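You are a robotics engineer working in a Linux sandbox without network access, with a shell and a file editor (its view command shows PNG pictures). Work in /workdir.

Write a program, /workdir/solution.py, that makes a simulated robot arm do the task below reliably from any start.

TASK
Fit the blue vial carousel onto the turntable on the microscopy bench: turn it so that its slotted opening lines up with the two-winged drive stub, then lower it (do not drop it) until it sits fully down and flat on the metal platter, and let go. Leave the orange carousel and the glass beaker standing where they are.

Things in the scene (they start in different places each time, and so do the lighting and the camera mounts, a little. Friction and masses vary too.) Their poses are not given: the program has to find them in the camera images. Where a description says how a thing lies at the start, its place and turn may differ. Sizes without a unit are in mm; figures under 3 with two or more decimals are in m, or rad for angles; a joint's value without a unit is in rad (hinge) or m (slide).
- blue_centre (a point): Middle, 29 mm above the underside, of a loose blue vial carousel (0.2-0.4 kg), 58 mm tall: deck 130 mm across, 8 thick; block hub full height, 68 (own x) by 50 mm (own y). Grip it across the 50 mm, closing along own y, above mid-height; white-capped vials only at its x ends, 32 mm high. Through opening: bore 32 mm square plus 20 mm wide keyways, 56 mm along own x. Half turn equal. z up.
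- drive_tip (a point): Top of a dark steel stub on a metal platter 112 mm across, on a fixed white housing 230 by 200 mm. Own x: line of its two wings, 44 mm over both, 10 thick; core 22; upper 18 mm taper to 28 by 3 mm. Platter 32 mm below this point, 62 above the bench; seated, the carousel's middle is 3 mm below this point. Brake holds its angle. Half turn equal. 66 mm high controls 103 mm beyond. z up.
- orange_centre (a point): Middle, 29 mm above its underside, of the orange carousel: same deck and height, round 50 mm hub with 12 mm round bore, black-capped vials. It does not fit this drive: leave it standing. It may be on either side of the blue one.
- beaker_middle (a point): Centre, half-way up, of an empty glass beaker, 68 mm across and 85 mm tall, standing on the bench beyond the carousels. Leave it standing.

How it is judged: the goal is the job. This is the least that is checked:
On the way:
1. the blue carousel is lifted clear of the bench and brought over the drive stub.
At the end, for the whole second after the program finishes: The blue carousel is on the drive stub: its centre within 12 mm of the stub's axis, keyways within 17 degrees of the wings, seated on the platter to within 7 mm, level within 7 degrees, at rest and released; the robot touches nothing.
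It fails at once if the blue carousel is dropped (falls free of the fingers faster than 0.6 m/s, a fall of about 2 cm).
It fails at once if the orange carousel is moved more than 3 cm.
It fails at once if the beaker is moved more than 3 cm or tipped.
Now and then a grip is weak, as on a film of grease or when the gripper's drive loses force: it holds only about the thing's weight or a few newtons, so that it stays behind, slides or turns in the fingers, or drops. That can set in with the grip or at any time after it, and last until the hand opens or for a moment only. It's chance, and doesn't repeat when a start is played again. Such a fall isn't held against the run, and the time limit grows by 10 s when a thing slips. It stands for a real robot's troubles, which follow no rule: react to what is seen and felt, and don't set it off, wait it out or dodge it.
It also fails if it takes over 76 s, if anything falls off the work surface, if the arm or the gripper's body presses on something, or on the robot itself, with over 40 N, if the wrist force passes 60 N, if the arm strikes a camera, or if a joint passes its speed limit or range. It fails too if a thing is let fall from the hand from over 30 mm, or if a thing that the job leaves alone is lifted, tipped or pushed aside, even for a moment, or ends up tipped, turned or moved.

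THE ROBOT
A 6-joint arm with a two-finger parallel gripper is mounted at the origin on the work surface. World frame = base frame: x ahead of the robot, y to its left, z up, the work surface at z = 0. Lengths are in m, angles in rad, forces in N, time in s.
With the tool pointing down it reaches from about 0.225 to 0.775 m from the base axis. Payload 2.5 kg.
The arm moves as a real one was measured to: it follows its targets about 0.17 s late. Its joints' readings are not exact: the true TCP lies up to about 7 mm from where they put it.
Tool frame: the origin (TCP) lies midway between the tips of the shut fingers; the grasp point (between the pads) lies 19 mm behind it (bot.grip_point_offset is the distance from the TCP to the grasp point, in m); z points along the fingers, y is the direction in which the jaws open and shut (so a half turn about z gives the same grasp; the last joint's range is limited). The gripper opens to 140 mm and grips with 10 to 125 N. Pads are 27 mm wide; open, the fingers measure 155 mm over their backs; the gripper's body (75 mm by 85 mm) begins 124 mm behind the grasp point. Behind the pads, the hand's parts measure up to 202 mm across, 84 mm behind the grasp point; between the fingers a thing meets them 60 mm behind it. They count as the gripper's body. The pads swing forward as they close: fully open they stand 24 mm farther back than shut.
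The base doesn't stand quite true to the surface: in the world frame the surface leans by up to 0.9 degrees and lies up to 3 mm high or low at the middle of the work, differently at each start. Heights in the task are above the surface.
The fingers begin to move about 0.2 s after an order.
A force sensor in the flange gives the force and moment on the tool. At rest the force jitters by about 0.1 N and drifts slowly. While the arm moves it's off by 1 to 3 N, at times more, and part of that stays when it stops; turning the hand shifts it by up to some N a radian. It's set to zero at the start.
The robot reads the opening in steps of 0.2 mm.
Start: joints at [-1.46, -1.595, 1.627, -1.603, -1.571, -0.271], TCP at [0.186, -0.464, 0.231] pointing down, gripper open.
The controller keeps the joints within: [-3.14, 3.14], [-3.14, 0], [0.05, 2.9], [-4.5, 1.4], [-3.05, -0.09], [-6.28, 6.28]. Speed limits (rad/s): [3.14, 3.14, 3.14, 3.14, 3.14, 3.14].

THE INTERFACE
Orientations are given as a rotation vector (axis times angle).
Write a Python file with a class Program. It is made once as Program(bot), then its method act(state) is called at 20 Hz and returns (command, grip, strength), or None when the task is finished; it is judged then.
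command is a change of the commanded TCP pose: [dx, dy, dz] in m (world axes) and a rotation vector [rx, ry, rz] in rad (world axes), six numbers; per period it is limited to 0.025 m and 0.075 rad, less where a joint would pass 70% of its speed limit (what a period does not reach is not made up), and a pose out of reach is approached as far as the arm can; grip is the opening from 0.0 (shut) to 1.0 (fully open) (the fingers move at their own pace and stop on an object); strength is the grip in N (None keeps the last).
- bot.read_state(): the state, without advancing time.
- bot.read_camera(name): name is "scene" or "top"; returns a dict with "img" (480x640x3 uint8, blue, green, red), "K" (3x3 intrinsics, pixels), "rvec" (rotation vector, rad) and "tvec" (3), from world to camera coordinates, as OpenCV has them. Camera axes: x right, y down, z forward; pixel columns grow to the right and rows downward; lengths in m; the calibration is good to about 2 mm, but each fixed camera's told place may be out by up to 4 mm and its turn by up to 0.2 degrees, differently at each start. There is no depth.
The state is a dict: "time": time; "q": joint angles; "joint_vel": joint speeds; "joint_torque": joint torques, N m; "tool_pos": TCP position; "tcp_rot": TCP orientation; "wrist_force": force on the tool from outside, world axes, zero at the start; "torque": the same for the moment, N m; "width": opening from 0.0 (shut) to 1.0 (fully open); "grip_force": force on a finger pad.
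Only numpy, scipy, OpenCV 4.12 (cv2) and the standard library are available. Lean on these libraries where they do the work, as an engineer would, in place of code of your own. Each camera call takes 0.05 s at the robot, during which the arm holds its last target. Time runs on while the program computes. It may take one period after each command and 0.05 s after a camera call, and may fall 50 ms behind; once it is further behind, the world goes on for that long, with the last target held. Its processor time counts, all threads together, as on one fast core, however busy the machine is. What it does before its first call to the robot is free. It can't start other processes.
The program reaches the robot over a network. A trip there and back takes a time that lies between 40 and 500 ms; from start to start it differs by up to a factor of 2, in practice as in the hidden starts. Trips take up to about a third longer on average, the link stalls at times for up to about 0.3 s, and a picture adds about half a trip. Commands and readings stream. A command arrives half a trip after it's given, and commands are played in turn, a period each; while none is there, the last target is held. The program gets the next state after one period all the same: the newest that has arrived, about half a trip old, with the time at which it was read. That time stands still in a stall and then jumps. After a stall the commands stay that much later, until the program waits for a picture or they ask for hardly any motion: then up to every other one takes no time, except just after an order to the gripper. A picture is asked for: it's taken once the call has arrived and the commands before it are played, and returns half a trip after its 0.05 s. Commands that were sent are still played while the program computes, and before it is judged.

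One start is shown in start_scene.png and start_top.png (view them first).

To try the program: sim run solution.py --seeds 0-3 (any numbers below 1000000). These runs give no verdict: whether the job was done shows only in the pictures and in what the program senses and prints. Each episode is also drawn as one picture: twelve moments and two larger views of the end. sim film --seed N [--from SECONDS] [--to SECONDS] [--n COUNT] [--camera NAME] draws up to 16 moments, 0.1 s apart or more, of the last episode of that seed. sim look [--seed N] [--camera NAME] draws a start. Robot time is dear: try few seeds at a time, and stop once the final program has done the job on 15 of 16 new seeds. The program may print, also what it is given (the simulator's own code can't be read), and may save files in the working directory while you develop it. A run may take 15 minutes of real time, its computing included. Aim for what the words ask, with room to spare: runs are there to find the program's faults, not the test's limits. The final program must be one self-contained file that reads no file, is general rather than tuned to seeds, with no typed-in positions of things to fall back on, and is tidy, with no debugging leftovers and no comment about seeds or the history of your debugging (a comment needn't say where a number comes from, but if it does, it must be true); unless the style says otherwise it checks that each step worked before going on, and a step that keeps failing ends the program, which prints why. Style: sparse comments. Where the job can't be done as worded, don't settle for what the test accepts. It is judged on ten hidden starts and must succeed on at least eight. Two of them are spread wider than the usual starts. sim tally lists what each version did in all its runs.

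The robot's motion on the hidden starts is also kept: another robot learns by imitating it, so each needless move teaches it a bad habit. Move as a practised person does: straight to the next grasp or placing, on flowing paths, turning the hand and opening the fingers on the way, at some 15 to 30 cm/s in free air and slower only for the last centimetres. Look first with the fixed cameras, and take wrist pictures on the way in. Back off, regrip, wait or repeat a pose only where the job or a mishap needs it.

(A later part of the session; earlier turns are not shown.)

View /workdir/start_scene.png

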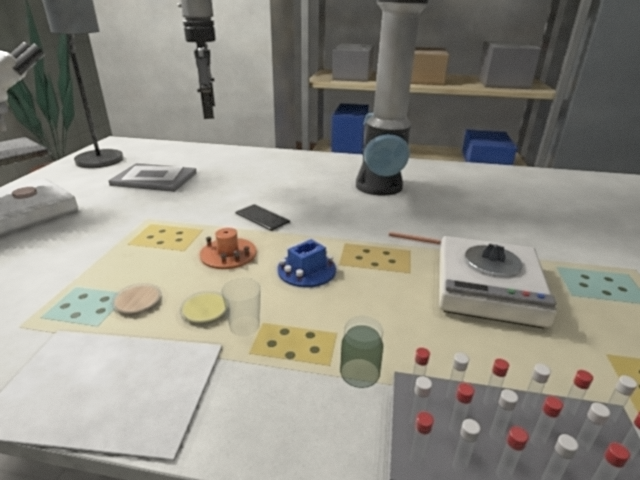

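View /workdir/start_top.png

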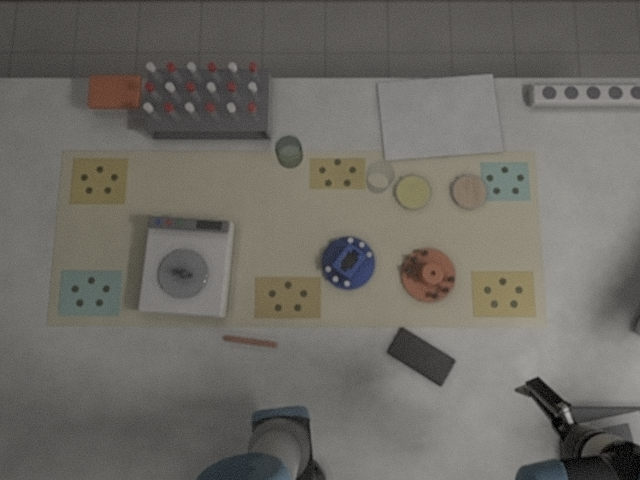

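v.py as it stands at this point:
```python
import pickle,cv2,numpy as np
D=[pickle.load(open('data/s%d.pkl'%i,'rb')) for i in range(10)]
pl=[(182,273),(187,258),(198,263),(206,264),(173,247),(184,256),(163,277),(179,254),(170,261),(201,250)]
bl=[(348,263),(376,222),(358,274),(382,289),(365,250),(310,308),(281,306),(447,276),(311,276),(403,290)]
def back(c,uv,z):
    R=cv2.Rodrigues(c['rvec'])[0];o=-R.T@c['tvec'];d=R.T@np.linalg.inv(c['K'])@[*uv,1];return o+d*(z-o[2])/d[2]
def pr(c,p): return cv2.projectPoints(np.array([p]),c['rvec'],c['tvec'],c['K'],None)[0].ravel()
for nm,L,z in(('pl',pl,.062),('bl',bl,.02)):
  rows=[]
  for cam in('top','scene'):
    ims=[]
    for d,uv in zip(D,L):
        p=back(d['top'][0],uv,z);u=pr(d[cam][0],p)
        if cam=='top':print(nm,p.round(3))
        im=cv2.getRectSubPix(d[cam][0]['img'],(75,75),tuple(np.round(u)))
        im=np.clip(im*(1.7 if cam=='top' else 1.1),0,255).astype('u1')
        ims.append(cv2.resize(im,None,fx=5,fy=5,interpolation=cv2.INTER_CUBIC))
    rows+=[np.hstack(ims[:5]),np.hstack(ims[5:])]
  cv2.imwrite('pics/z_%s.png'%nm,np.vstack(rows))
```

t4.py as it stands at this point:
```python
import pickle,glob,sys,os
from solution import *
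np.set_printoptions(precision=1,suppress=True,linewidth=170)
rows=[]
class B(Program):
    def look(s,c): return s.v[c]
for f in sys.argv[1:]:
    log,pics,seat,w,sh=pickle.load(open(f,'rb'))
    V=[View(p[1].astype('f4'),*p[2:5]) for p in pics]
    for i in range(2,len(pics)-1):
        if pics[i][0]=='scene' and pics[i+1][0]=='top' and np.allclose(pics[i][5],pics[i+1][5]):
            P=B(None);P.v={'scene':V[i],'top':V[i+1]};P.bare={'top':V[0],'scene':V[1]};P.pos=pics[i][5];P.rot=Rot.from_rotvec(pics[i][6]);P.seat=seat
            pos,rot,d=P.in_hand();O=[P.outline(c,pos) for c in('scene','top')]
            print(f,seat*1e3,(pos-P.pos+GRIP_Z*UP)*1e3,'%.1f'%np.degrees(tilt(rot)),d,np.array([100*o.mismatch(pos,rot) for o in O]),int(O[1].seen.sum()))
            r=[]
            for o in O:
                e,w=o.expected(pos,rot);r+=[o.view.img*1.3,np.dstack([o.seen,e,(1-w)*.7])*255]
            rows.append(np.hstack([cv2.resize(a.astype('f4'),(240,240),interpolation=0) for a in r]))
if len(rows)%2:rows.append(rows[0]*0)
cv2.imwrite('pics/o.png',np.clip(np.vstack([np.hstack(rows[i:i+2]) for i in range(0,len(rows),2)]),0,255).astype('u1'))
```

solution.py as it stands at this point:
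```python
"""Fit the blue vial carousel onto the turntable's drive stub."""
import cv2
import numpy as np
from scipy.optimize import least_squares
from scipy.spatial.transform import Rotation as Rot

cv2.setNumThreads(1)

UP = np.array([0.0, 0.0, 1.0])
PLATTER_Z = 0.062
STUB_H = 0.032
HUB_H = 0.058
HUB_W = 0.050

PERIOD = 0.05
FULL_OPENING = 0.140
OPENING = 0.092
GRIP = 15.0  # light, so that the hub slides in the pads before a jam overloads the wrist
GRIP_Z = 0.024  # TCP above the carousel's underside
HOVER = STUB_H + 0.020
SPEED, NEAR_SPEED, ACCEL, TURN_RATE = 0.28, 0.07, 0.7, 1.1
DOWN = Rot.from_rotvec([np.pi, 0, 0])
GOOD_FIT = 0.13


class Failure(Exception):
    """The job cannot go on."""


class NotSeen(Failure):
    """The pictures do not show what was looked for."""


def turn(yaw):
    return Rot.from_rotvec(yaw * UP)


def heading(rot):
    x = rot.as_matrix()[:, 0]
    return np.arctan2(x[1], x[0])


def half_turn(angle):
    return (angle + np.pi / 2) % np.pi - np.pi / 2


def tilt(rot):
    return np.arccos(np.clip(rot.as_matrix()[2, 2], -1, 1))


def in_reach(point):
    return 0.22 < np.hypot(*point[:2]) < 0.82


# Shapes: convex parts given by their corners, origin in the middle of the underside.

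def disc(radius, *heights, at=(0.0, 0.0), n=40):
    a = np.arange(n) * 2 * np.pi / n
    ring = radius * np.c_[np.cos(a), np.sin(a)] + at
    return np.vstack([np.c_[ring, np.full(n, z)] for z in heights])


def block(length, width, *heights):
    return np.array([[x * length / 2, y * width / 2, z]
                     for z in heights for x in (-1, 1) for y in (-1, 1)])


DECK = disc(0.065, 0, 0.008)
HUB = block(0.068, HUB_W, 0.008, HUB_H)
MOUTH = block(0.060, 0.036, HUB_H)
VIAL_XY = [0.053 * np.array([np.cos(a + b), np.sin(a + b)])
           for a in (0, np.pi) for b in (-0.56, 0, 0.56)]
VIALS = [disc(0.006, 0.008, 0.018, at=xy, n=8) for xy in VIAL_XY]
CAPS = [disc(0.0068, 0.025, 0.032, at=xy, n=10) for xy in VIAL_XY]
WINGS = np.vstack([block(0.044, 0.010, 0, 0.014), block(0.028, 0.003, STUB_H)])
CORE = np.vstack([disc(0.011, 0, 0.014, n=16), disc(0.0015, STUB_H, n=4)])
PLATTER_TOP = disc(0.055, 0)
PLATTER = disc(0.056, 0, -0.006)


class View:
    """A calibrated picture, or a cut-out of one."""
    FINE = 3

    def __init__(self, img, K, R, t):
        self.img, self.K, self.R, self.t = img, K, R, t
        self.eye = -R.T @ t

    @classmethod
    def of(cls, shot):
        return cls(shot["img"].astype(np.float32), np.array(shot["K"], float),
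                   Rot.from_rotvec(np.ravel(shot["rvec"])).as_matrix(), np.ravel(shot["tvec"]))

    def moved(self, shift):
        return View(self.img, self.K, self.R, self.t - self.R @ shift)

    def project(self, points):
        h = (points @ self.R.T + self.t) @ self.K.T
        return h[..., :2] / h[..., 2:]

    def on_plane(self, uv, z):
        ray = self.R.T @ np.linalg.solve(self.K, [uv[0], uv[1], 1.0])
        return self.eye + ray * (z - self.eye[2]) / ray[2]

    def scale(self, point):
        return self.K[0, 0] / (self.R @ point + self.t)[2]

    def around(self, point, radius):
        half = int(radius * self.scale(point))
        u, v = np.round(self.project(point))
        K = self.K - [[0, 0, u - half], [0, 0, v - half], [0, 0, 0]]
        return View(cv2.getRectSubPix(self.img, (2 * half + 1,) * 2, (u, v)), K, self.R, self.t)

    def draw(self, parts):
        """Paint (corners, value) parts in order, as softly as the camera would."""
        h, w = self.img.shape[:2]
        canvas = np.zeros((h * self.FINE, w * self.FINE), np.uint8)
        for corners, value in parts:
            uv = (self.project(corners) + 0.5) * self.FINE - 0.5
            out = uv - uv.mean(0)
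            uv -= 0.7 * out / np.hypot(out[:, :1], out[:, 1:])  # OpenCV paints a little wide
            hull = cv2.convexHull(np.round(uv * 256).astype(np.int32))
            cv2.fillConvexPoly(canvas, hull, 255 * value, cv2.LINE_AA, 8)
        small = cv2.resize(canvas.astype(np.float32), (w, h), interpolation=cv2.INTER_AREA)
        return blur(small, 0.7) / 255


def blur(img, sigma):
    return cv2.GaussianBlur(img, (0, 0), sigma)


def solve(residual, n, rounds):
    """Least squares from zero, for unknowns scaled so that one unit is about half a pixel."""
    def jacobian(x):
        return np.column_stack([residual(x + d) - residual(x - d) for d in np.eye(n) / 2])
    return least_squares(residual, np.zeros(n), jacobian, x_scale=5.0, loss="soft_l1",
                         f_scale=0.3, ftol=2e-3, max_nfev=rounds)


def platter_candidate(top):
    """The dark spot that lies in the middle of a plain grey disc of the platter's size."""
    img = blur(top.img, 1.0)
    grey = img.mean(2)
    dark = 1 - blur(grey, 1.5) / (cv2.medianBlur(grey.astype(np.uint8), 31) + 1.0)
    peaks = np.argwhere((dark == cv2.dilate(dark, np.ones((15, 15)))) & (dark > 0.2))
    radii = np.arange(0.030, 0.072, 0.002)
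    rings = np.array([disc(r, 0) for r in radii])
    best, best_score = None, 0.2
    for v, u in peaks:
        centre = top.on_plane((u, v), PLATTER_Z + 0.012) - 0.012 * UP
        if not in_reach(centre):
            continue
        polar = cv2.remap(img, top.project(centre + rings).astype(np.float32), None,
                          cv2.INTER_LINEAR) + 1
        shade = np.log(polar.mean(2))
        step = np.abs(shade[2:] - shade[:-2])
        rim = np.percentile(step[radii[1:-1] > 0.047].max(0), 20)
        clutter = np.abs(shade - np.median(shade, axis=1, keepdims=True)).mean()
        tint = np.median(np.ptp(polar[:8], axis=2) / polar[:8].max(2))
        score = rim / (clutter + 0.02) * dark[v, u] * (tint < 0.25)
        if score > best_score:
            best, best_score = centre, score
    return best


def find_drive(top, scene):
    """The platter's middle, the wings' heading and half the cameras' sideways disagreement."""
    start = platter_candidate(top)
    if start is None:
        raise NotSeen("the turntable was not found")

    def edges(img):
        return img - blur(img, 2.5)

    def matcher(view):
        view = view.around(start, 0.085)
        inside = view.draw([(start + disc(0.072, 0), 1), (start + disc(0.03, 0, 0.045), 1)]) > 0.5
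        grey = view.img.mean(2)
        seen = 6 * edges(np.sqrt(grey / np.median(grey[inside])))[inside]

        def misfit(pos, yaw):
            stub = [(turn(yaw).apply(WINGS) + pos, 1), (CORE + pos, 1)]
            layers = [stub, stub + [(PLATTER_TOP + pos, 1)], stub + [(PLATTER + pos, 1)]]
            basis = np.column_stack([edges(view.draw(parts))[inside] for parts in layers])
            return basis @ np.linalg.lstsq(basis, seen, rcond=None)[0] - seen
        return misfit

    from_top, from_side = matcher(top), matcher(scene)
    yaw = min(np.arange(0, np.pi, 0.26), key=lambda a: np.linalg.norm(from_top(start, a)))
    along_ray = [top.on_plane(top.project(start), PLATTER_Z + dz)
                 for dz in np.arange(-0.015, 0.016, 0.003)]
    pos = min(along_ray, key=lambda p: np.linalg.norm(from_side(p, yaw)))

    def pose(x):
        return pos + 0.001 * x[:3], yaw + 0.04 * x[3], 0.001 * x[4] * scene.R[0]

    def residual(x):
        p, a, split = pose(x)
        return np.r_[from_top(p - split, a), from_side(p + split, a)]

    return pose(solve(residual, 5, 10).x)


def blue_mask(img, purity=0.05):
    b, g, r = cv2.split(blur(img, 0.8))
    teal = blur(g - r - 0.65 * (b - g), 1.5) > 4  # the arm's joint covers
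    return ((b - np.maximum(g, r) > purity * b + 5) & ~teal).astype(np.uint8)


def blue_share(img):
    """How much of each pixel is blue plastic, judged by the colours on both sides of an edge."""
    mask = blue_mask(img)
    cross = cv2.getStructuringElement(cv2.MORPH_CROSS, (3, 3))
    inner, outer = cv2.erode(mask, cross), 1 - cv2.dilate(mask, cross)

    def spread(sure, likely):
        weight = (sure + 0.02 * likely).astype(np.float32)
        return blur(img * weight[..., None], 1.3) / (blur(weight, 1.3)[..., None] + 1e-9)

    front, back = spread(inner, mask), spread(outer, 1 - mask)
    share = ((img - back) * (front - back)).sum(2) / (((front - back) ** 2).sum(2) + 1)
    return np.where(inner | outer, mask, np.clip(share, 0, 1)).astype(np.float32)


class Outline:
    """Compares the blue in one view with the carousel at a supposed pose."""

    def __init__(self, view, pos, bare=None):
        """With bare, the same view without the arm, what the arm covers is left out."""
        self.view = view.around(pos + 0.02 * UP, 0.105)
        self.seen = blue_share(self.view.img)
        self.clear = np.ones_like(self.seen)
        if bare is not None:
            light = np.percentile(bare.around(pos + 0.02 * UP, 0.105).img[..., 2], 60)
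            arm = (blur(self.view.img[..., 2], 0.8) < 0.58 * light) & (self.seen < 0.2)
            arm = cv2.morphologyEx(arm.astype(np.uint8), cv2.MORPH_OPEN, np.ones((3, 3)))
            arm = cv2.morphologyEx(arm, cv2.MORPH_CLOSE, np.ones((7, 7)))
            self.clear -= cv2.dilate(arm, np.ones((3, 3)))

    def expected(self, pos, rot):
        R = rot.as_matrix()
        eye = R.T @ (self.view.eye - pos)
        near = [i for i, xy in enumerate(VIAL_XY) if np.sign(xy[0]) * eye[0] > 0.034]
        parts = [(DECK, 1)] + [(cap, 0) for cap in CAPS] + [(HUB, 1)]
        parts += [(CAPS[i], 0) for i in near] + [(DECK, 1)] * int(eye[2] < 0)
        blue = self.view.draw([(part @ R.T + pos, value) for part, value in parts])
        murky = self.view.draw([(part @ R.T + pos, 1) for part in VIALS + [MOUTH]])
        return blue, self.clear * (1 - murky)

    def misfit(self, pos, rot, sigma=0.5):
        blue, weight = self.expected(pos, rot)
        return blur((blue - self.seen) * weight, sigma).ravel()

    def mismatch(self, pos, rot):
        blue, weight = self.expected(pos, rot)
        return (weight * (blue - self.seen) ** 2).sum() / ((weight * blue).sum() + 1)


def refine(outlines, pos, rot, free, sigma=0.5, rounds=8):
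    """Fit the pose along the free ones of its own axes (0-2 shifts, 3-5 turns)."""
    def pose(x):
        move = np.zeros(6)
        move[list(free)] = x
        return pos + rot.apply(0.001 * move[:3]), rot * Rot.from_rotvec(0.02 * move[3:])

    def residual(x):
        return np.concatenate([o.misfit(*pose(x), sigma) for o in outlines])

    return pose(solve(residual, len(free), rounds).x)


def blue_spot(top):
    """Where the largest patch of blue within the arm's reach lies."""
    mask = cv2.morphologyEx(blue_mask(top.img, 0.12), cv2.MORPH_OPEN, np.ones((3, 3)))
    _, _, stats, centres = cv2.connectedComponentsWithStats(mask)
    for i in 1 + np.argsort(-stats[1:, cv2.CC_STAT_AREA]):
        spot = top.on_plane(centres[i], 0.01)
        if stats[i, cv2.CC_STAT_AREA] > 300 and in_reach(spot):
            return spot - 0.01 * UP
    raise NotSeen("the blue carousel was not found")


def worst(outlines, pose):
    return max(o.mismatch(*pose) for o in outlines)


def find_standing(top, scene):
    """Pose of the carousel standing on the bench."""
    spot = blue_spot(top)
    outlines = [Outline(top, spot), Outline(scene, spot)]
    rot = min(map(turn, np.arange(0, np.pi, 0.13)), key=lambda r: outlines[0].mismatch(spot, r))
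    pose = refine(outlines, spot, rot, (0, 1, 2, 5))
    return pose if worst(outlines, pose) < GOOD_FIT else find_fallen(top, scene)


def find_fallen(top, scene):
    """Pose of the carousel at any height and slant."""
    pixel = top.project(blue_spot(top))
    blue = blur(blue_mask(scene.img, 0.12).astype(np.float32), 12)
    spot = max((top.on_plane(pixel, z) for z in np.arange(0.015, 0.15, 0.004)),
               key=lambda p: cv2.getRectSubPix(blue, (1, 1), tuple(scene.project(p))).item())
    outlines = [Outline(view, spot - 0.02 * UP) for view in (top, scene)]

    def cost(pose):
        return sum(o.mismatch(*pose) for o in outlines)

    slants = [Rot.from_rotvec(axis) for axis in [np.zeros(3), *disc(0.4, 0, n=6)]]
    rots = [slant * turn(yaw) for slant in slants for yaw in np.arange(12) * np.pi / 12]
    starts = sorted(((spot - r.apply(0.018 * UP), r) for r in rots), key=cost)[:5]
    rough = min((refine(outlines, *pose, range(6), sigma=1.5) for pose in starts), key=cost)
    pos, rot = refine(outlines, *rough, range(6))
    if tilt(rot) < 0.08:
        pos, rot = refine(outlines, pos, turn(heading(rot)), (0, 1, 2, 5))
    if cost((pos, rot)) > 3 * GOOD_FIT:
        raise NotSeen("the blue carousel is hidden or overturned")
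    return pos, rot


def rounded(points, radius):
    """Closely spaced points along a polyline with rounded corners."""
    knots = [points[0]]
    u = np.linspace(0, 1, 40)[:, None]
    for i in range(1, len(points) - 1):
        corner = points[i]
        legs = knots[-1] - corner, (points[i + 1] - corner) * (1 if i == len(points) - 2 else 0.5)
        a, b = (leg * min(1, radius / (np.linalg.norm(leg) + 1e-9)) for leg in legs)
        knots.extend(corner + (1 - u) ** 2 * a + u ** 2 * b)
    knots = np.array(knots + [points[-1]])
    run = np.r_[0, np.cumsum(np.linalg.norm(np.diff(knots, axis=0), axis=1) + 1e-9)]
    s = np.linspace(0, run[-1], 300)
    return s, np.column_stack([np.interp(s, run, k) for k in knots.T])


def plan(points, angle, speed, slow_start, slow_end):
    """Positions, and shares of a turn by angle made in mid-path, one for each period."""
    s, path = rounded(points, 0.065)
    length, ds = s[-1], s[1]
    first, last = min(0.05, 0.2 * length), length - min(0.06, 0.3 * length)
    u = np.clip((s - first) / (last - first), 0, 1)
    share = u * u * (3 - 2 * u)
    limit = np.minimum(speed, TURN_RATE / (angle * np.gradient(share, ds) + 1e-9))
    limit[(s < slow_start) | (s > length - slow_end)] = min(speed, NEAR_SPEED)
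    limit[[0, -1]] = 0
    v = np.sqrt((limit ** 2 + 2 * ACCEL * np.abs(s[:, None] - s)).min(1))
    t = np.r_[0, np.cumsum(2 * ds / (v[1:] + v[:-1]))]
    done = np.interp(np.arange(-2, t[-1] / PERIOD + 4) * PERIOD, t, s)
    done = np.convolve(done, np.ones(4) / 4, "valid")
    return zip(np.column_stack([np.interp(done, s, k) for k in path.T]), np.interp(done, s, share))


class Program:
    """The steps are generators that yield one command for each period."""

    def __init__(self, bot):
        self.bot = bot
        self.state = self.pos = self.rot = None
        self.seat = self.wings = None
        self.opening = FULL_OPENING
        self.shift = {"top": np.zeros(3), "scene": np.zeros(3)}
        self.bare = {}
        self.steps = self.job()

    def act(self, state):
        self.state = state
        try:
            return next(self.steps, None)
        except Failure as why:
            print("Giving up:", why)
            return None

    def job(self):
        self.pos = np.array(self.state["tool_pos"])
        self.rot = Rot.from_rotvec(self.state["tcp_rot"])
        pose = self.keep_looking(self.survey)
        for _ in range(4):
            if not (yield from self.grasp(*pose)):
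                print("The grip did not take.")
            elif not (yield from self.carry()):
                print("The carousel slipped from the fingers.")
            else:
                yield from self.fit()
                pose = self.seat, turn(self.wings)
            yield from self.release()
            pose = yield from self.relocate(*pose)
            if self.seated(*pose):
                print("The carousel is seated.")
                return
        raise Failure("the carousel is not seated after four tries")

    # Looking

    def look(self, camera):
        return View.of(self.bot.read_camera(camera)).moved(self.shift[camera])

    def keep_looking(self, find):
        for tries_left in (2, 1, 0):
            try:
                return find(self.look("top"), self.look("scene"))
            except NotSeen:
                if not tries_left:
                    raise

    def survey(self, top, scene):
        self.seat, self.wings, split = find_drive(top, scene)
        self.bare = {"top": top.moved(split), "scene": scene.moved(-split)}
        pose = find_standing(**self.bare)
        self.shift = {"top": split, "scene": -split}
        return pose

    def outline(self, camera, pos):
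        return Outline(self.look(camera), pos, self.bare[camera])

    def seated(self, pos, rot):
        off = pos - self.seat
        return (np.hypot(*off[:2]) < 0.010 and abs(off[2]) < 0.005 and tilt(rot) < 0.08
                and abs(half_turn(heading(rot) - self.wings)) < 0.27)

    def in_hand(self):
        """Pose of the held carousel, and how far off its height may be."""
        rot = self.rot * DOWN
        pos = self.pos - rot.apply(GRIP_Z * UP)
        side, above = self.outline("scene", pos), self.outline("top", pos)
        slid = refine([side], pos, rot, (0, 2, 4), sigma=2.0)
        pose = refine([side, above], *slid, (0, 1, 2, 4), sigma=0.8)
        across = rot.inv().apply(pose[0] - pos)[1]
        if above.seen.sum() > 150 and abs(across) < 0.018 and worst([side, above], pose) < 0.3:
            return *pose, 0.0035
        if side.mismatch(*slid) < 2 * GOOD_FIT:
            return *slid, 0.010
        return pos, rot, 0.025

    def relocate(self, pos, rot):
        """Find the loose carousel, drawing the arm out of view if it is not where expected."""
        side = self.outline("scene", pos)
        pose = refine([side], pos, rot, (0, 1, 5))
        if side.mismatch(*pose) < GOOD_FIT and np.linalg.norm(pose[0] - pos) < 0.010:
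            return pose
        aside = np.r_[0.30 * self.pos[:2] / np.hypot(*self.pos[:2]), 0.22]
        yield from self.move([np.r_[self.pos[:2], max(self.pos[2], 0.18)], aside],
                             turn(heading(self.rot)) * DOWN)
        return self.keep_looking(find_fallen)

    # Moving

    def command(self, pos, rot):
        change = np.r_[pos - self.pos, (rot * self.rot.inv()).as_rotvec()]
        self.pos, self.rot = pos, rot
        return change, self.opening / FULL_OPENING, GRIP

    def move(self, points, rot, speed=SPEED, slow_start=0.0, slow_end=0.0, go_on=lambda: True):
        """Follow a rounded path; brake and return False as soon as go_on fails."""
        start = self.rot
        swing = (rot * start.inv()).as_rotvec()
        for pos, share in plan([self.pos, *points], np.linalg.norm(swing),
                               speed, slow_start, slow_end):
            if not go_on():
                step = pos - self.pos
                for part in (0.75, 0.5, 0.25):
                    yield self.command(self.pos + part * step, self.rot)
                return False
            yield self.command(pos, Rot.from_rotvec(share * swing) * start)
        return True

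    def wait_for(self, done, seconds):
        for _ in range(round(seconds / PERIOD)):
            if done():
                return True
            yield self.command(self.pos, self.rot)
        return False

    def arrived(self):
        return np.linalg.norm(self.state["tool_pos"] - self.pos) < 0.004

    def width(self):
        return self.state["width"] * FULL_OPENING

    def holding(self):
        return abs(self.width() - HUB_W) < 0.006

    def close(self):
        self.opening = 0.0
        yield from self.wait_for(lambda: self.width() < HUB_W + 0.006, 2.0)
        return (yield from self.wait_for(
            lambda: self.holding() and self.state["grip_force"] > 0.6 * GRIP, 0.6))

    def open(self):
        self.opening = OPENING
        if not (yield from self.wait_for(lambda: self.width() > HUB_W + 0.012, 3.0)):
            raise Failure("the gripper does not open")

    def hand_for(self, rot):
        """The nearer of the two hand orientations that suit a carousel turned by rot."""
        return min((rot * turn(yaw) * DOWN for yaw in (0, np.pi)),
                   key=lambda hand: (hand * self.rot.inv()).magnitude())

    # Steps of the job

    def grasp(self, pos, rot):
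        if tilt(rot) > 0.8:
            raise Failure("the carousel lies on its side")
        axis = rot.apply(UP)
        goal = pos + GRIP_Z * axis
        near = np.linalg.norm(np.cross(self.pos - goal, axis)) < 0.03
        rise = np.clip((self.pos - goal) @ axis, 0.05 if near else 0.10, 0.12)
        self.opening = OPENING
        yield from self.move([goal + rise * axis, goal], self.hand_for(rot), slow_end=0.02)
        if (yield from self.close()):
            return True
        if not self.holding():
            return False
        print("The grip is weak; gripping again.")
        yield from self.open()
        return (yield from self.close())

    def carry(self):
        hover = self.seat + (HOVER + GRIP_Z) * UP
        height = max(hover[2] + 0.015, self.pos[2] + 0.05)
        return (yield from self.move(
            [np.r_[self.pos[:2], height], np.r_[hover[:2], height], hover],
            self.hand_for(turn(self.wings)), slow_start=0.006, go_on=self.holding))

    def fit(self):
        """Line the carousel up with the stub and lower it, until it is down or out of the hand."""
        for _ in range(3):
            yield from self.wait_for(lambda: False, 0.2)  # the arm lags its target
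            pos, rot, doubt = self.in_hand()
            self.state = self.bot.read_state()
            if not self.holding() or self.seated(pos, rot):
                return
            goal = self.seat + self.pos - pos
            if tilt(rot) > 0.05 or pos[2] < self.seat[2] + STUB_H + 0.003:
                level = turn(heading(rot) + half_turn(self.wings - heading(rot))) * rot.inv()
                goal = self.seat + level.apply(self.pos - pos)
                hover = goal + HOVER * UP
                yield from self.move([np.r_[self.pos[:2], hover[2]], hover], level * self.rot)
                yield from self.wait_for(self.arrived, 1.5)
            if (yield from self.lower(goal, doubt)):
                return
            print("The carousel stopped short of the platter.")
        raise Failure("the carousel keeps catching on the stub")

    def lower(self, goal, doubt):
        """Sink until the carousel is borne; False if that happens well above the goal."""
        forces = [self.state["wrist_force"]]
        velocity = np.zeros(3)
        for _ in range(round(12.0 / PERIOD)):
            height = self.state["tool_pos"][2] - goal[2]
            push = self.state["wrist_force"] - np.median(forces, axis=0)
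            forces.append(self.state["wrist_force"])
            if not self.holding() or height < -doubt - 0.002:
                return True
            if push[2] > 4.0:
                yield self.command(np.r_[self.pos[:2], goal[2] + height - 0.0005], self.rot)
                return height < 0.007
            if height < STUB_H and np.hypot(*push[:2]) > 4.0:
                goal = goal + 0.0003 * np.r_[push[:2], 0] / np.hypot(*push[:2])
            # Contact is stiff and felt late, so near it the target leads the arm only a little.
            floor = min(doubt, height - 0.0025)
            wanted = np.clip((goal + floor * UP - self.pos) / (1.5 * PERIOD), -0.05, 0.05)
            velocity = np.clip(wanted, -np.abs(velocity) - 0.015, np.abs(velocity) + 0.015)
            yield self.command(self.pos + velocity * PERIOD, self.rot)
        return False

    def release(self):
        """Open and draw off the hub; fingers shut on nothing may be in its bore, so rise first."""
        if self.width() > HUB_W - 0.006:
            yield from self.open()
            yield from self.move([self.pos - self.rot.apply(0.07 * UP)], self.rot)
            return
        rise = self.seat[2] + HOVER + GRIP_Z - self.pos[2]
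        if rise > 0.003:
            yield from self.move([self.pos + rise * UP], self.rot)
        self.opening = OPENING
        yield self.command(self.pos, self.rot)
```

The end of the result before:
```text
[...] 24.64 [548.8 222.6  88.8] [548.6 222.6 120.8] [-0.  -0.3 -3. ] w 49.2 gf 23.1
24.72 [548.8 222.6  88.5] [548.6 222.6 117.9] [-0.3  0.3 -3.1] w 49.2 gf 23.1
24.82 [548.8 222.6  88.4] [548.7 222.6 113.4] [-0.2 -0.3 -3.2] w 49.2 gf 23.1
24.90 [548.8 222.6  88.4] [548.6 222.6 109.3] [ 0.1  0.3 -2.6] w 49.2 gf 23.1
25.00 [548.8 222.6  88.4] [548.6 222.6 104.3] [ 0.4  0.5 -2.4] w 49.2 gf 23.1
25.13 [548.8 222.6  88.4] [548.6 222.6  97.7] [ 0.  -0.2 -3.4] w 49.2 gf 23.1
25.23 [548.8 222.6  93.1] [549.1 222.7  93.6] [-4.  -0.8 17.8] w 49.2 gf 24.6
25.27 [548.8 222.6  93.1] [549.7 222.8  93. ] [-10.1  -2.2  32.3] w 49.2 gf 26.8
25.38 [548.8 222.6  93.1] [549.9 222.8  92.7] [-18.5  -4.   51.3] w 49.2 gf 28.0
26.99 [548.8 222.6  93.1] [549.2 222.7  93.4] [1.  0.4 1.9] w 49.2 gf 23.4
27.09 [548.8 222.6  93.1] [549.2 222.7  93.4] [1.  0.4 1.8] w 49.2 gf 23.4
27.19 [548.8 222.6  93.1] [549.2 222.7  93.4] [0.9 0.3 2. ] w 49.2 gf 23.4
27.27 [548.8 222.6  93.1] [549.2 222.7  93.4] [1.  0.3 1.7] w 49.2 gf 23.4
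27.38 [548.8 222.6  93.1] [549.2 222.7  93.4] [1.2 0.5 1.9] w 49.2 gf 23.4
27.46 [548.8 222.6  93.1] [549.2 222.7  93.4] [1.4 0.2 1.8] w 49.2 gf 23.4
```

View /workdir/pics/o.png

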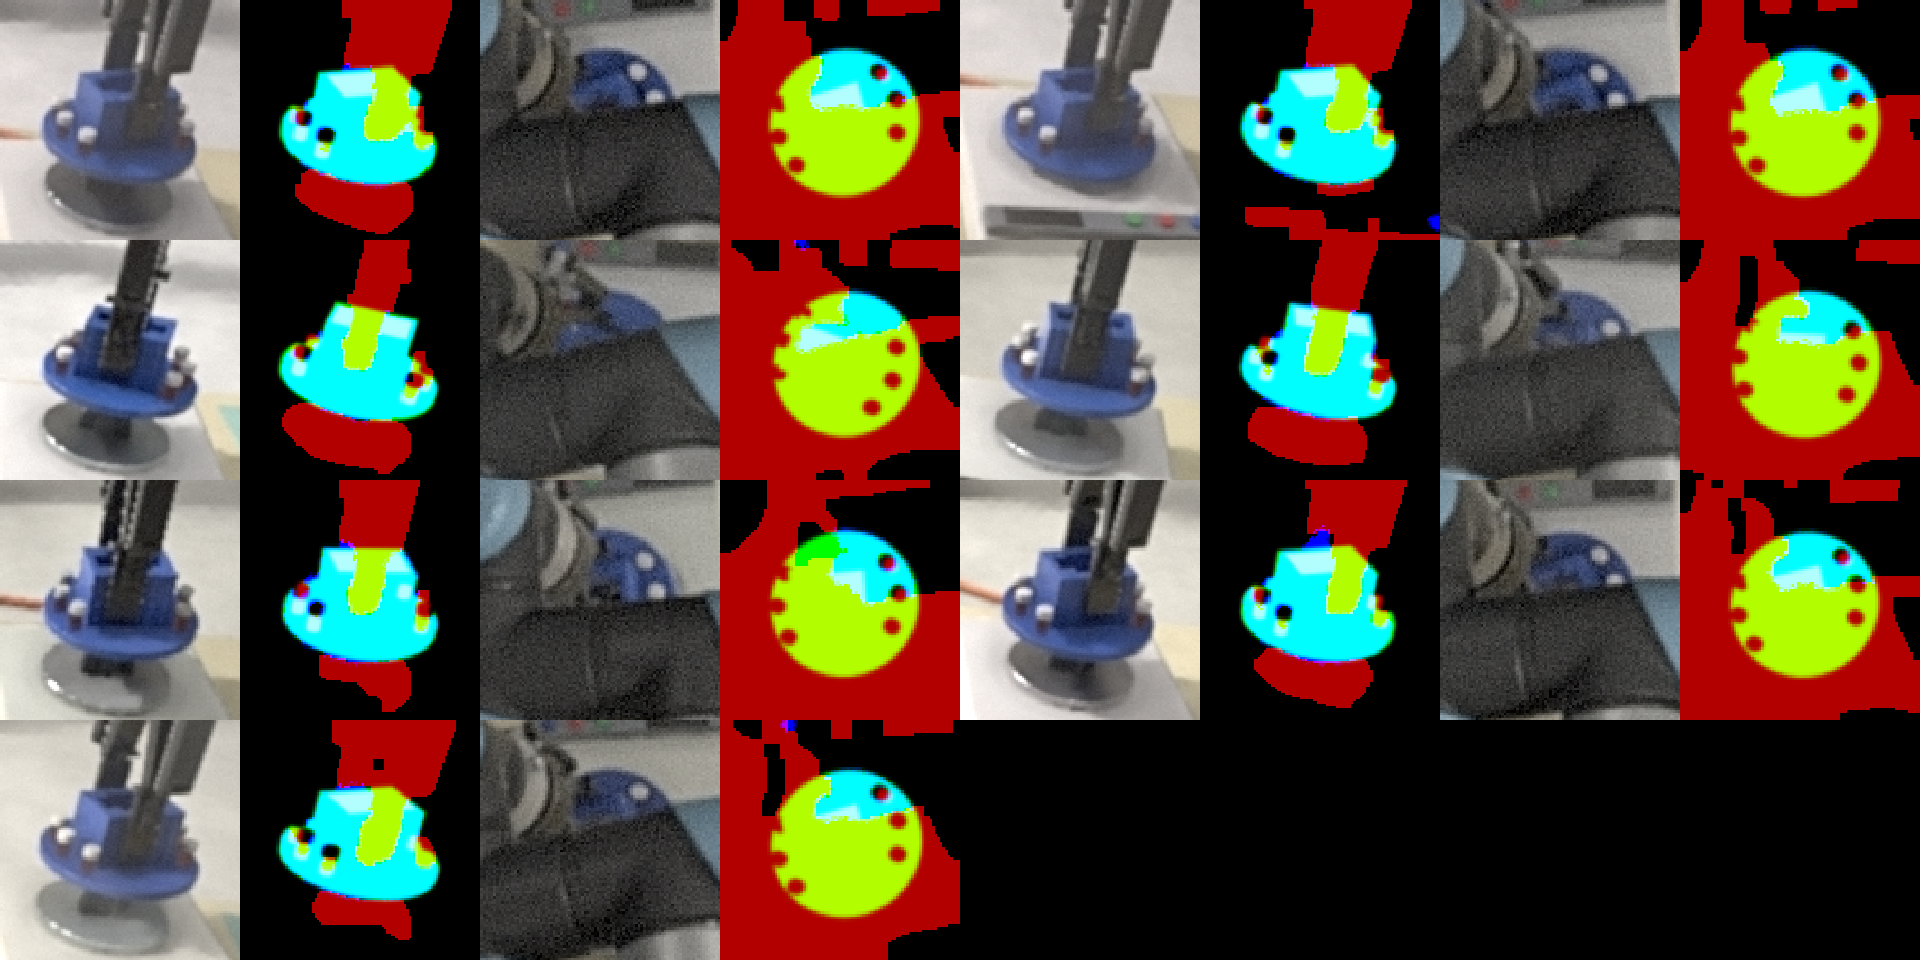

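```bash
cd /workdir; python3 - <<'E'
s=open('solution.py').read()
def rep(a,b):
    global s
    assert a in s,a
    s=s.replace(a,b)
def between(a,b,new):
    global s
    s=s[:s.index(a)]+new+s[s.index(b):]
rep("GRIP = 15.0  # light, so that the hub slides in the pads before a jam overloads the wrist","GRIP = 15.0")
between("def blue_spot","def find_fallen",'''def blue_spot(top):
    """Where the largest patch of blue within the arm's reach lies."""
    for purity in (0.12, 0.05):
        mask = cv2.morphologyEx(blue_mask(top.img, purity), cv2.MORPH_OPEN, np.ones((3, 3)))
        _, _, stats, centres = cv2.connectedComponentsWithStats(mask)
        for i in 1 + np.argsort(-stats[1:, cv2.CC_STAT_AREA]):
            spot = top.on_plane(centres[i], 0.01)
            if stats[i, cv2.CC_STAT_AREA] > 700 and in_reach(spot):
                return spot - 0.01 * UP
    raise NotSeen("the blue carousel was not found")


def find_standing(top, scene, bench):
    """Pose of the carousel standing on the bench, whose rough height is given."""
    spot = top.on_plane(top.project(blue_spot(top)), bench)
    outlines = [Outline(top, spot), Outline(scene, spot)]
    rot = min(map(turn, np.arange(0, np.pi, 0.13)), key=lambda r: outlines[0].mismatch(spot, r))
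    pose = refine(outlines, spot, rot, (0, 1, 2, 5))
    if abs(pose[0][2] - bench) > 0.011:  # glare can spoil the side view
        pose = refine(outlines[:1], spot, rot, (0, 1, 5))
    if min(o.mismatch(*pose) for o in outlines) > 2 * GOOD_FIT:
        raise NotSeen("the blue patch does not have the carousel's shape")
    return pose


''')
rep("find_standing(**self.bare)","find_standing(**self.bare, bench=self.seat[2] - PLATTER_Z)")
between("    def in_hand","    def relocate",'''    def in_hand(self):
        """Pose of the held carousel, and how much lower than that it might hang."""
        rot = self.rot * DOWN
        pos = self.pos - rot.apply(GRIP_Z * UP)
        above, side = self.outline("top", pos), self.outline("scene", pos)
        slid = refine([side], pos, rot, (0, 2, 4), sigma=2.0)
        pose = refine([side, above], *slid, (0, 1, 2, 4), sigma=0.8)
        across = rot.inv().apply(pose[0] - pos)[1]
        if side.mismatch(*slid) > 3 * GOOD_FIT:
            return pos, rot, 0.020
        if above.seen.sum() < 120 or above.mismatch(*pose) > 0.5 or abs(across) > 0.018:
            return *slid, 0.006
        return *pose, 0.0

''')
between("    def fit(self)","    def release",'''    def fit(self):
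        """Line the carousel up with the stub and lower it, until it is down or out of the hand."""
        for _ in range(4):
            yield from self.wait_for(lambda: False, 0.2)  # the arm lags its target
            squeeze = self.state["grip_force"]
            pos, rot, doubt = self.in_hand()
            self.state = self.bot.read_state()
            if not self.holding():
                return
            off = pos - self.seat
            goal = self.pos - off
            if tilt(rot) > 0.05 or (off[2] < STUB_H + 0.005 and np.hypot(*off[:2]) > 0.005):
                level = turn(heading(rot) + half_turn(self.wings - heading(rot))) * rot.inv()
                goal = self.seat + level.apply(self.pos - pos)
                hover = goal + HOVER * UP
                yield from self.move([np.r_[self.pos[:2], hover[2]], hover], level * self.rot)
                yield from self.wait_for(self.arrived, 1.5)
            if (yield from self.lower(goal, doubt, squeeze)):
                return
            print("The carousel shifted or stopped short; looking again.")
        raise Failure("the carousel does not go down onto the platter")

    def lower(self, goal, doubt, squeeze):
        """Sink until the carousel is borne; False if it catches or shifts in the fingers."""
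        forces = [self.state["wrist_force"]]
        velocity = np.zeros(3)
        for _ in range(round(14.0 / PERIOD)):
            height = self.state["tool_pos"][2] - goal[2]
            push = self.state["wrist_force"] - np.median(forces, axis=0)
            forces.append(self.state["wrist_force"])
            if not self.holding() or height < -0.005 - doubt / 2:
                return True
            if push[2] > 4.0:
                yield self.command(np.r_[self.pos[:2], goal[2] + height - 0.0005], self.rot)
                return height < 0.006
            if height > 0.006 and abs(self.state["grip_force"] - squeeze) > 2.0:
                return False
            if height < STUB_H and np.hypot(*push[:2]) > 4.0:
                goal = goal + 0.0003 * np.r_[push[:2], 0] / np.hypot(*push[:2])
            # Contact is stiff and felt late: slow down towards it and never lead the arm by much.
            left = self.pos[2] - goal[2]
            floor = min(height - 0.003, 0.35 * height)
            sink = min(max((left - doubt) / 0.75, 0.004), max(left - floor, 0) / PERIOD)
            wanted = np.clip(np.r_[(goal - self.pos)[:2] / (2 * PERIOD), -sink], -0.06, 0.06)
            velocity = np.clip(wanted, -np.abs(velocity) - 0.02, np.abs(velocity) + 0.02)
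            yield self.command(self.pos + velocity * PERIOD, self.rot)
        return False

''')
rep('''        change = np.r_[pos - self.pos, (rot * self.rot.inv()).as_rotvec()]
        self.pos, self.rot = pos, rot
''','''        step = (pos - self.pos) / max(1, np.linalg.norm(pos - self.pos) / 0.024)
        change = np.r_[step, (rot * self.rot.inv()).as_rotvec()]
        self.pos, self.rot = self.pos + step, rot
''')
open('solution.py','w').write(s)
E
python3 t4.py data/d_0.0*.pkl
mkdir -p looks; for i in $(seq 100 129); do f=$(sim look --seed $i --camera top | awk '{print $2}'); cp $f looks/$i.png; done
cat > t5.py <<'E'
import pickle,glob
src=open('solution.py').read().replace("        if score > best_score:","        DBG.append(score)\n        if score > best_score:");DBG=[];exec(src)
np.set_printoptions(precision=2,suppress=True)
for i in range(10):
    d=pickle.load(open('data/s%d.pkl'%i,'rb'));P=Program(None);p=P.survey(View.of(d['top'][0]),View.of(d['scene'][0]));print(p[0]*1e3,np.degrees(heading(p[1])).round(1))
c=dict(d['top'][0]);ims=[]
for f in sorted(glob.glob('looks/*')):
    c['img']=cv2.imread(f);v=View.of(c);DBG.clear();p=platter_candidate(v);b=blue_spot(v)
    o=Outline(v,b);m=np.array([o.mismatch(b,turn(a)) for a in np.arange(0,np.pi,.13)]);k=m.argmin();q=refine([o],b,turn(k*.13),(0,1,2,5))
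    print(f,c['img'].shape,p,np.sort(DBG)[-2:],b,'%.3f %.3f %.3f'%(m[k],np.roll(m,-k)[3:-2].min(),o.mismatch(*q)))
    a=o.view.img.copy();cv2.line(a,*[tuple(x) for x in o.view.project(q[0]+q[1].apply([[.09,0,.03],[-.09,0,.03]])).round().astype(int)],(0,0,255))
    ims.append(np.hstack([cv2.resize(x,(160,160)) for x in(v.around(p,.08).img,a)]))
cv2.imwrite('pics/o.png',np.clip(1.4*np.vstack([np.hstack(ims[i:i+5]) for i in range(0,30,5)]),0,255).astype('u1'))
E
python3 t5.py
```

View /workdir/pics/o.png

```text
data/d_0.045178.pkl [554.2 203.5  62.4] [-6.3  4.2 -1. ] 0.5 0.0 [2.2 1.4] 458
data/d_0.068918.pkl [553.5 266.3  65.4] [ 1.2 -1.8  3.2] 1.5 0.0 [2.6 5. ] 503
data/d_0.070225.pkl [531.2 185.1  54.1] [-9.3  3.4 -1.6] 0.0 0.0 [ 3.2 23.6] 602
data/d_0.073758.pkl [546.1 220.   60. ] [-2.7 -2.6 -1. ] 0.1 0.0 [2.3 1.9] 680
data/d_0.073758.pkl [546.1 220.   60. ] [-0.8 -1.8 -7.5] 0.2 0.0 [3.3 2.6] 676
data/d_0.087620.pkl [553.7 209.9  62.9] [-0.9 -4.2 -1.5] 1.0 0.0 [5.9 1.6] 615
[ 514.57 -164.87    4.49] 71.6
[ 628.85 -236.26   -6.13] 5.8
[ 468.03 -181.17   -4.57] 56.9
[ 448.15 -203.33    2.39] 59.8
[ 543.92 -204.45   -1.27] 148.6
[425.09 -62.05   8.65] 67.0
[429.33  -4.1    6.07] 40.4
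[ 500.51 -372.01   -0.46] 12.7
[482.78 -59.55  -4.06] 65.1
[ 470.63 -272.24    5.23] 151.2
looks/100.png (480, 640, 3) [0.55 0.25 0.06] [0.15 0.64] [ 0.48 -0.26  0.  ] 0.217 0.219 0.090
looks/101.png (480, 640, 3) [0.58 0.25 0.06] [0.23 0.56] [ 0.56 -0.28  0.  ] 0.050 0.082 0.018
looks/102.png (480, 640, 3) [0.5  0.22 0.06] [0.19 0.53] [ 0.46 -0.19  0.  ] 0.073 0.101 0.035
looks/103.png (480, 640, 3) [0.52 0.21 0.06] [0.23 0.78] [ 0.45 -0.23  0.  ] 0.042 0.062 0.018
looks/104.png (480, 640, 3) [0.57 0.26 0.06] [0.26 0.68] [ 0.63 -0.    0.  ] 0.037 0.065 0.013
looks/105.png (480, 640, 3) [0.55 0.22 0.06] [0.22 0.77] [ 0.63 -0.3   0.  ] 0.061 0.080 0.020
looks/106.png (480, 640, 3) [0.56 0.2  0.06] [0.23 0.84] [ 0.33 -0.33  0.  ] 0.043 0.063 0.014
looks/107.png (480, 640, 3) [0.56 0.23 0.06] [0.16 0.69] [ 0.57 -0.17  0.  ] 0.034 0.062 0.014
looks/108.png (480, 640, 3) [0.57 0.23 0.06] [0.19 1.03] [ 0.58 -0.13  0.  ] 0.028 0.049 0.014
looks/109.png (480, 640, 3) [0.51 0.28 0.06] [0.2  0.89] [ 0.48 -0.26  0.  ] 0.023 0.046 0.011
looks/110.png (480, 640, 3) [0.55 0.25 0.06] [0.19 0.59] [ 0.58 -0.16  0.  ] 0.026 0.048 0.012
looks/111.png (480, 640, 3) [0.51 0.28 0.06] [0.2  0.57] [ 0.63 -0.12  0.  ] 0.028 0.057 0.013
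looks/112.png (480, 640, 3) [0.5  0.27 0.06] [0.2  0.61] [ 0.57 -0.05  0.  ] 0.031 0.053 0.017
looks/113.png (480, 640, 3) [0.51 0.19 0.06] [0.2  0.59] [ 0.67 -0.25  0.  ] 0.075 0.103 0.027
looks/114.png (480, 640, 3) [0.53 0.2  0.06] [0.27 0.46] [ 0.57 -0.38  0.  ] 0.047 0.061 0.012
looks/115.png (480, 640, 3) [0.54 0.26 0.06] [0.22 0.83] [ 0.53 -0.09  0.  ] 0.037 0.058 0.019
looks/116.png (480, 640, 3) [0.49 0.26 0.06] [0.15 0.8 ] [ 0.56 -0.03  0.  ] 0.043 0.063 0.018
looks/117.png (480, 640, 3) [0.54 0.2  0.06] [0.18 1.06] [ 0.4  -0.22  0.  ] 0.015 0.043 0.014
looks/118.png (480, 640, 3) [0.57 0.3  0.06] [0.18 0.49] [0.59 0.01 0.  ] 0.022 0.049 0.010
looks/119.png (480, 640, 3) [0.54 0.28 0.06] [0.17 0.75] [ 0.47 -0.36  0.  ] 0.032 0.060 0.014
looks/120.png (480, 640, 3) [0.57 0.19 0.06] [0.23 0.74] [ 0.52 -0.42  0.  ] 0.026 0.054 0.013
looks/121.png (480, 640, 3) [0.53 0.23 0.06] [0.22 0.88] [ 0.42 -0.14  0.  ] 0.061 0.080 0.028
looks/122.png (480, 640, 3) [0.57 0.22 0.06] [0.2  0.52] [ 0.67 -0.31  0.  ] 0.265 0.277 0.065
looks/123.png (480, 640, 3) [0.53 0.19 0.06] [0.17 0.95] [ 0.54 -0.16  0.  ] 0.044 0.062 0.020
looks/124.png (480, 640, 3) [0.5  0.21 0.06] [0.2  1.12] [ 0.62 -0.03  0.  ] 0.051 0.075 0.018
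looks/125.png (480, 640, 3) [0.56 0.24 0.06] [0.2  0.55] [ 0.31 -0.33  0.  ] 0.036 0.062 0.018
looks/126.png (480, 640, 3) [0.5  0.29 0.06] [0.2  0.77] [ 0.58 -0.3   0.  ] 0.045 0.069 0.019
looks/127.png (480, 640, 3) [0.47 0.19 0.06] [0.17 0.92] [ 0.46 -0.16  0.  ] 0.051 0.079 0.023
looks/128.png (480, 640, 3) [0.53 0.25 0.06] [0.2 0.9] [ 0.51 -0.01  0.  ] 0.037 0.064 0.020
looks/129.png (480, 640, 3) [0.52 0.2  0.06] [0.21 0.59] [ 0.49 -0.03  0.  ] 0.029 0.052 0.016
```

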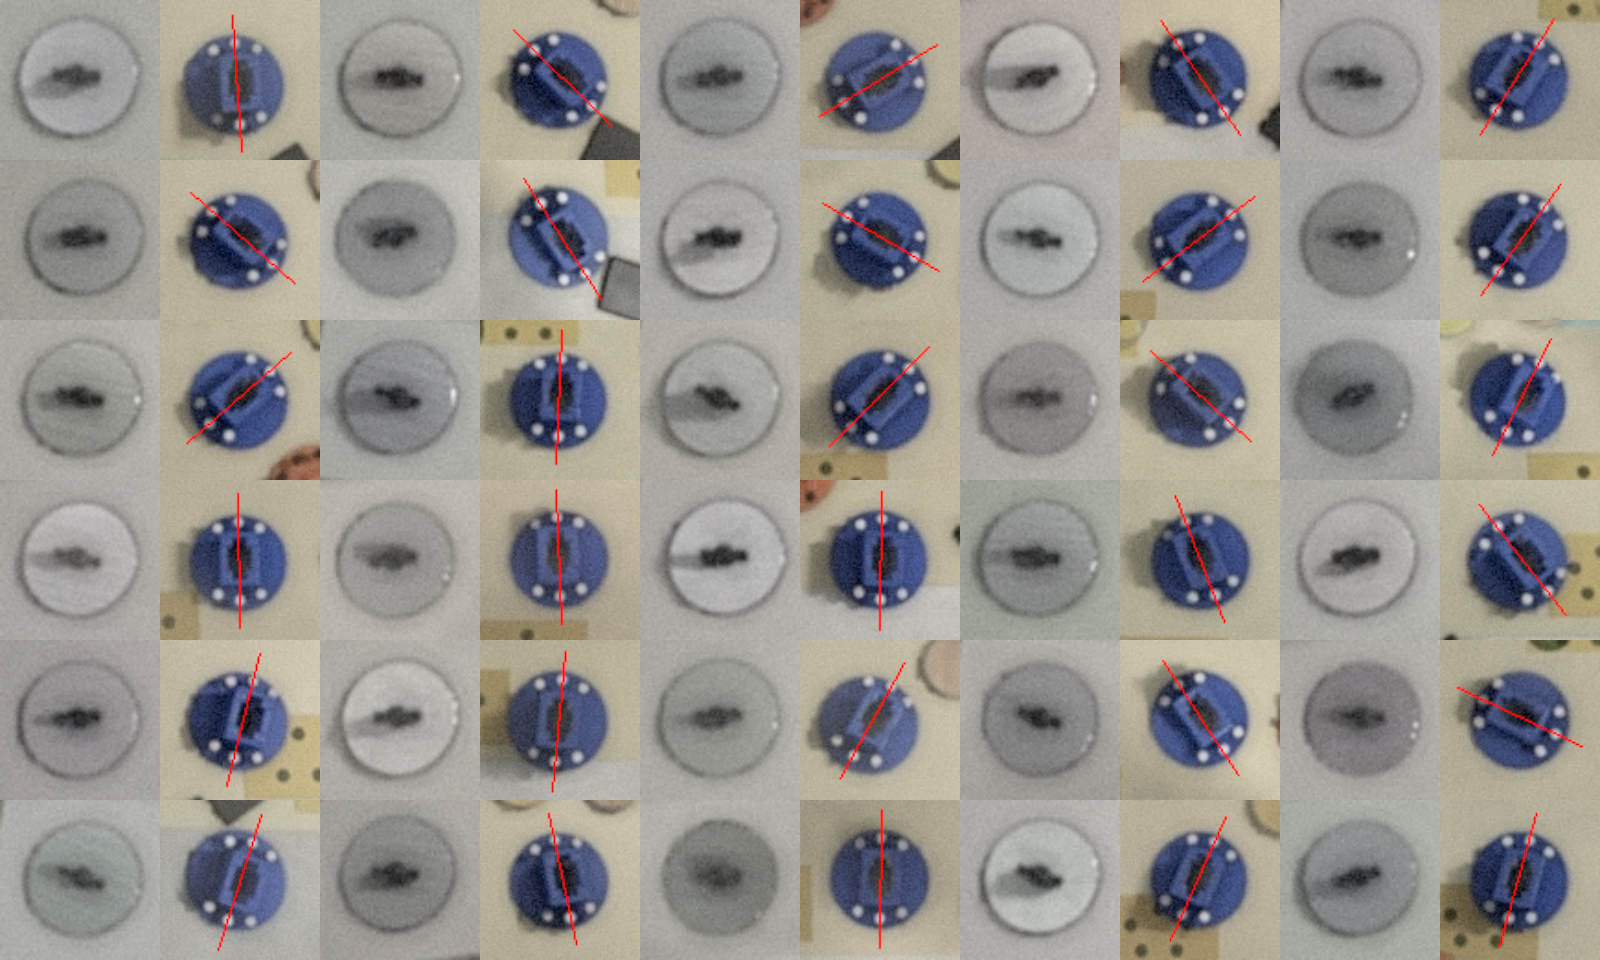

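```bash
cd /workdir; python3 - <<'E'
s=open('solution.py').read()
def rep(a,b):
    global s
    assert a in s,a
    s=s.replace(a,b)
rep('''    rot = min(map(turn, np.arange(0, np.pi, 0.13)), key=lambda r: outlines[0].mismatch(spot, r))
    pose = refine(outlines, spot, rot, (0, 1, 2, 5))
''','''    pose = refine(outlines, spot, best_turn(outlines, spot, turn(0)), (0, 1, 2), 1.5, rounds=4)
    rot = best_turn(outlines, *pose)
    pose = refine(outlines, pose[0], rot, (0, 1, 2, 5))
''')
rep('''def blue_spot(''','''def best_turn(outlines, pos, rot):
    """Try every turn about the carousel's own axis; the view from above counts most."""
    above, side = outlines
    return min((rot * turn(yaw) for yaw in np.arange(24) * np.pi / 24),
               key=lambda r: above.mismatch(pos, r) + 0.3 * side.mismatch(pos, r))


def blue_spot(''')
rep("refine(outlines, *rough, range(6))","refine(outlines, rough[0], best_turn(outlines, *rough), range(6))")
rep("(dark > 0.2)","(dark > 0.15)")
open('solution.py','w').write(s)
E
python3 t5.py | head -12
sed -i 's/\[.022,0,0\]/[0,0,-.009]/' injA.py
cat > injD.py <<'E'

_Q=Program
class Program(_Q):
    def grasp(s,p,r):
        r2=r*Rot.from_rotvec([0,.22,0])
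        return (yield from super().grasp(p+.034*UP-r2.apply(.026*UP),r2))
E
cat solution.py dev_tail.py > dev.py; cat dev.py injA.py > devA.py; cat dev.py injD.py > devD.py
sim run dev.py --seeds 122 | tee /tmp/o; grep -q Traceback /tmp/o || { sim run dev.py --seeds 100; sim run devA.py --seeds 12; sim run devD.py --seeds 125; }
```

```text
[ 514.58 -164.88    4.51] 71.6
[ 628.87 -236.29   -6.14] 5.9
[ 468.02 -181.18   -4.59] 56.9
[ 448.15 -203.38    2.4 ] 59.8
[ 543.89 -204.53   -1.35] 148.8
[425.13 -62.09   8.67] 67.0
[429.41  -4.08   6.13] 40.4
[ 500.49 -372.03   -0.5 ] 12.8
[482.78 -59.56  -4.07] 65.2
[ 470.65 -272.23    5.28] 151.2
looks/100.png (480, 640, 3) [0.55 0.25 0.06] [0.15 0.64] [ 0.48 -0.26  0.  ] 0.217 0.219 0.090
looks/101.png (480, 640, 3) [0.58 0.25 0.06] [0.23 0.56] [ 0.56 -0.28  0.  ] 0.050 0.082 0.018
seed 122: ran (15.68 s, 0.42 s of it while the program computed)
  peaks (forces smoothed over 0.04 s; joint_speed as a share of its limit): {'wrist_N': 11.96, 'joint_speed': 0.35}
  printed:
    0.00 survey [542.5 198.   54.6] 100.4 [ 625.7 -325.2   -4.1] 150.3 [7.8 1.3]
    7.67 inhand [-6.3 -7.1 -0.1] tilt 1.0 doubt 0.0 gf 15.1
    12.12 lower True [0.  0.  0.7] [-1.1 -0.7  2.5] 49.6
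    13.62 reloc [2.1 0.5 0. ] [-0.9  0. ]
    The carousel is seated.
    /workdir/data/d_0.098341.pkl
seed 122 drawn, picture: /workdir/pics/film_34_122.png
1 run
seed 100: ran (15.94 s, 0.28 s of it while the program computed)
  peaks (forces smoothed over 0.04 s; joint_speed as a share of its limit): {'wrist_N': 19.19, 'joint_speed': 0.22}
  printed:
    0.00 survey [533.8 219.9  59.8] 88.9 [ 459.2 -278.     2. ] -176.9 [10.2  3.7]
    7.44 inhand [-4.3  0.7 -4. ] tilt 0.3 doubt 0.0 gf 15.9
    12.31 lower True [-0.1  0.  -0.2] [-1.7  3.8  4.2] 49.6
    13.88 reloc [ 2.4 -0.3  0. ] [-2.7  0. ]
    The carousel is seated.
    /workdir/data/d_0.120211.pkl
seed 100 drawn, picture: /workdir/pics/film_35_100.png
1 run
seed 12: stopped at 8.71 s: the program stopped with an error, or used up its computing time (8.71 s, 0.21 s of it while the program computed)
  peaks (forces smoothed over 0.04 s; joint_speed as a share of its limit): {'wrist_N': 5.72, 'joint_speed': 0.24}
  printed:
    Traceback (most recent call last):
      File "/workdir/devA.py", line 610, in act
        r=super().act(st); s.log.append((st,s.pos,s.opening))
      File "/workdir/devA.py", line 375, in act
        return next(self.steps, None)
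      File "/workdir/devA.py", line 390, in job
        yield from self.fit()
      File "/workdir/devA.py", line 549, in fit
        if (yield from self.lower(goal, doubt, squeeze)):
                       ~~~~~~~~~~^^^^^^^^^^^^^^^^^^^^^^
    TypeError: Program.lower() takes 3 positional arguments but 4 were given
    0.00 survey [499.6 277.6  54.6] 78.5 [ 421.3 -236.5   -3. ] 20.6 [ 1.9 17.8]
    7.56 inhand [-1.7  1.8 -1.2] tilt 0.2 doubt 0.0 gf 15.1
seed 12 drawn, picture: /workdir/pics/film_36_12.png
1 run
seed 125: ran (16.61 s, 0.4 s of it while the program computed)
  peaks (forces smoothed over 0.04 s; joint_speed as a share of its limit): {'wrist_N': 13.62, 'joint_speed': 0.35}
  printed:
    0.00 survey [546.5 228.   59.1] 69.4 [ 292.8 -345.6   -4.2] 161.9 [2.2 3.1]
    7.53 inhand [ -5.6  -6.5 -11.2] tilt 12.3 doubt 0.0 gf 15.6
    13.10 lower True [ 0.1  0.  -0.1] [-4.9 -1.5  3.5] 49.4
    14.57 reloc [-1.1 -1.4  0. ] [-0.8  0. ]
    The carousel is seated.
    /workdir/data/d_0.103697.pkl
seed 125 drawn, picture: /workdir/pics/film_37_125.png
1 run
```

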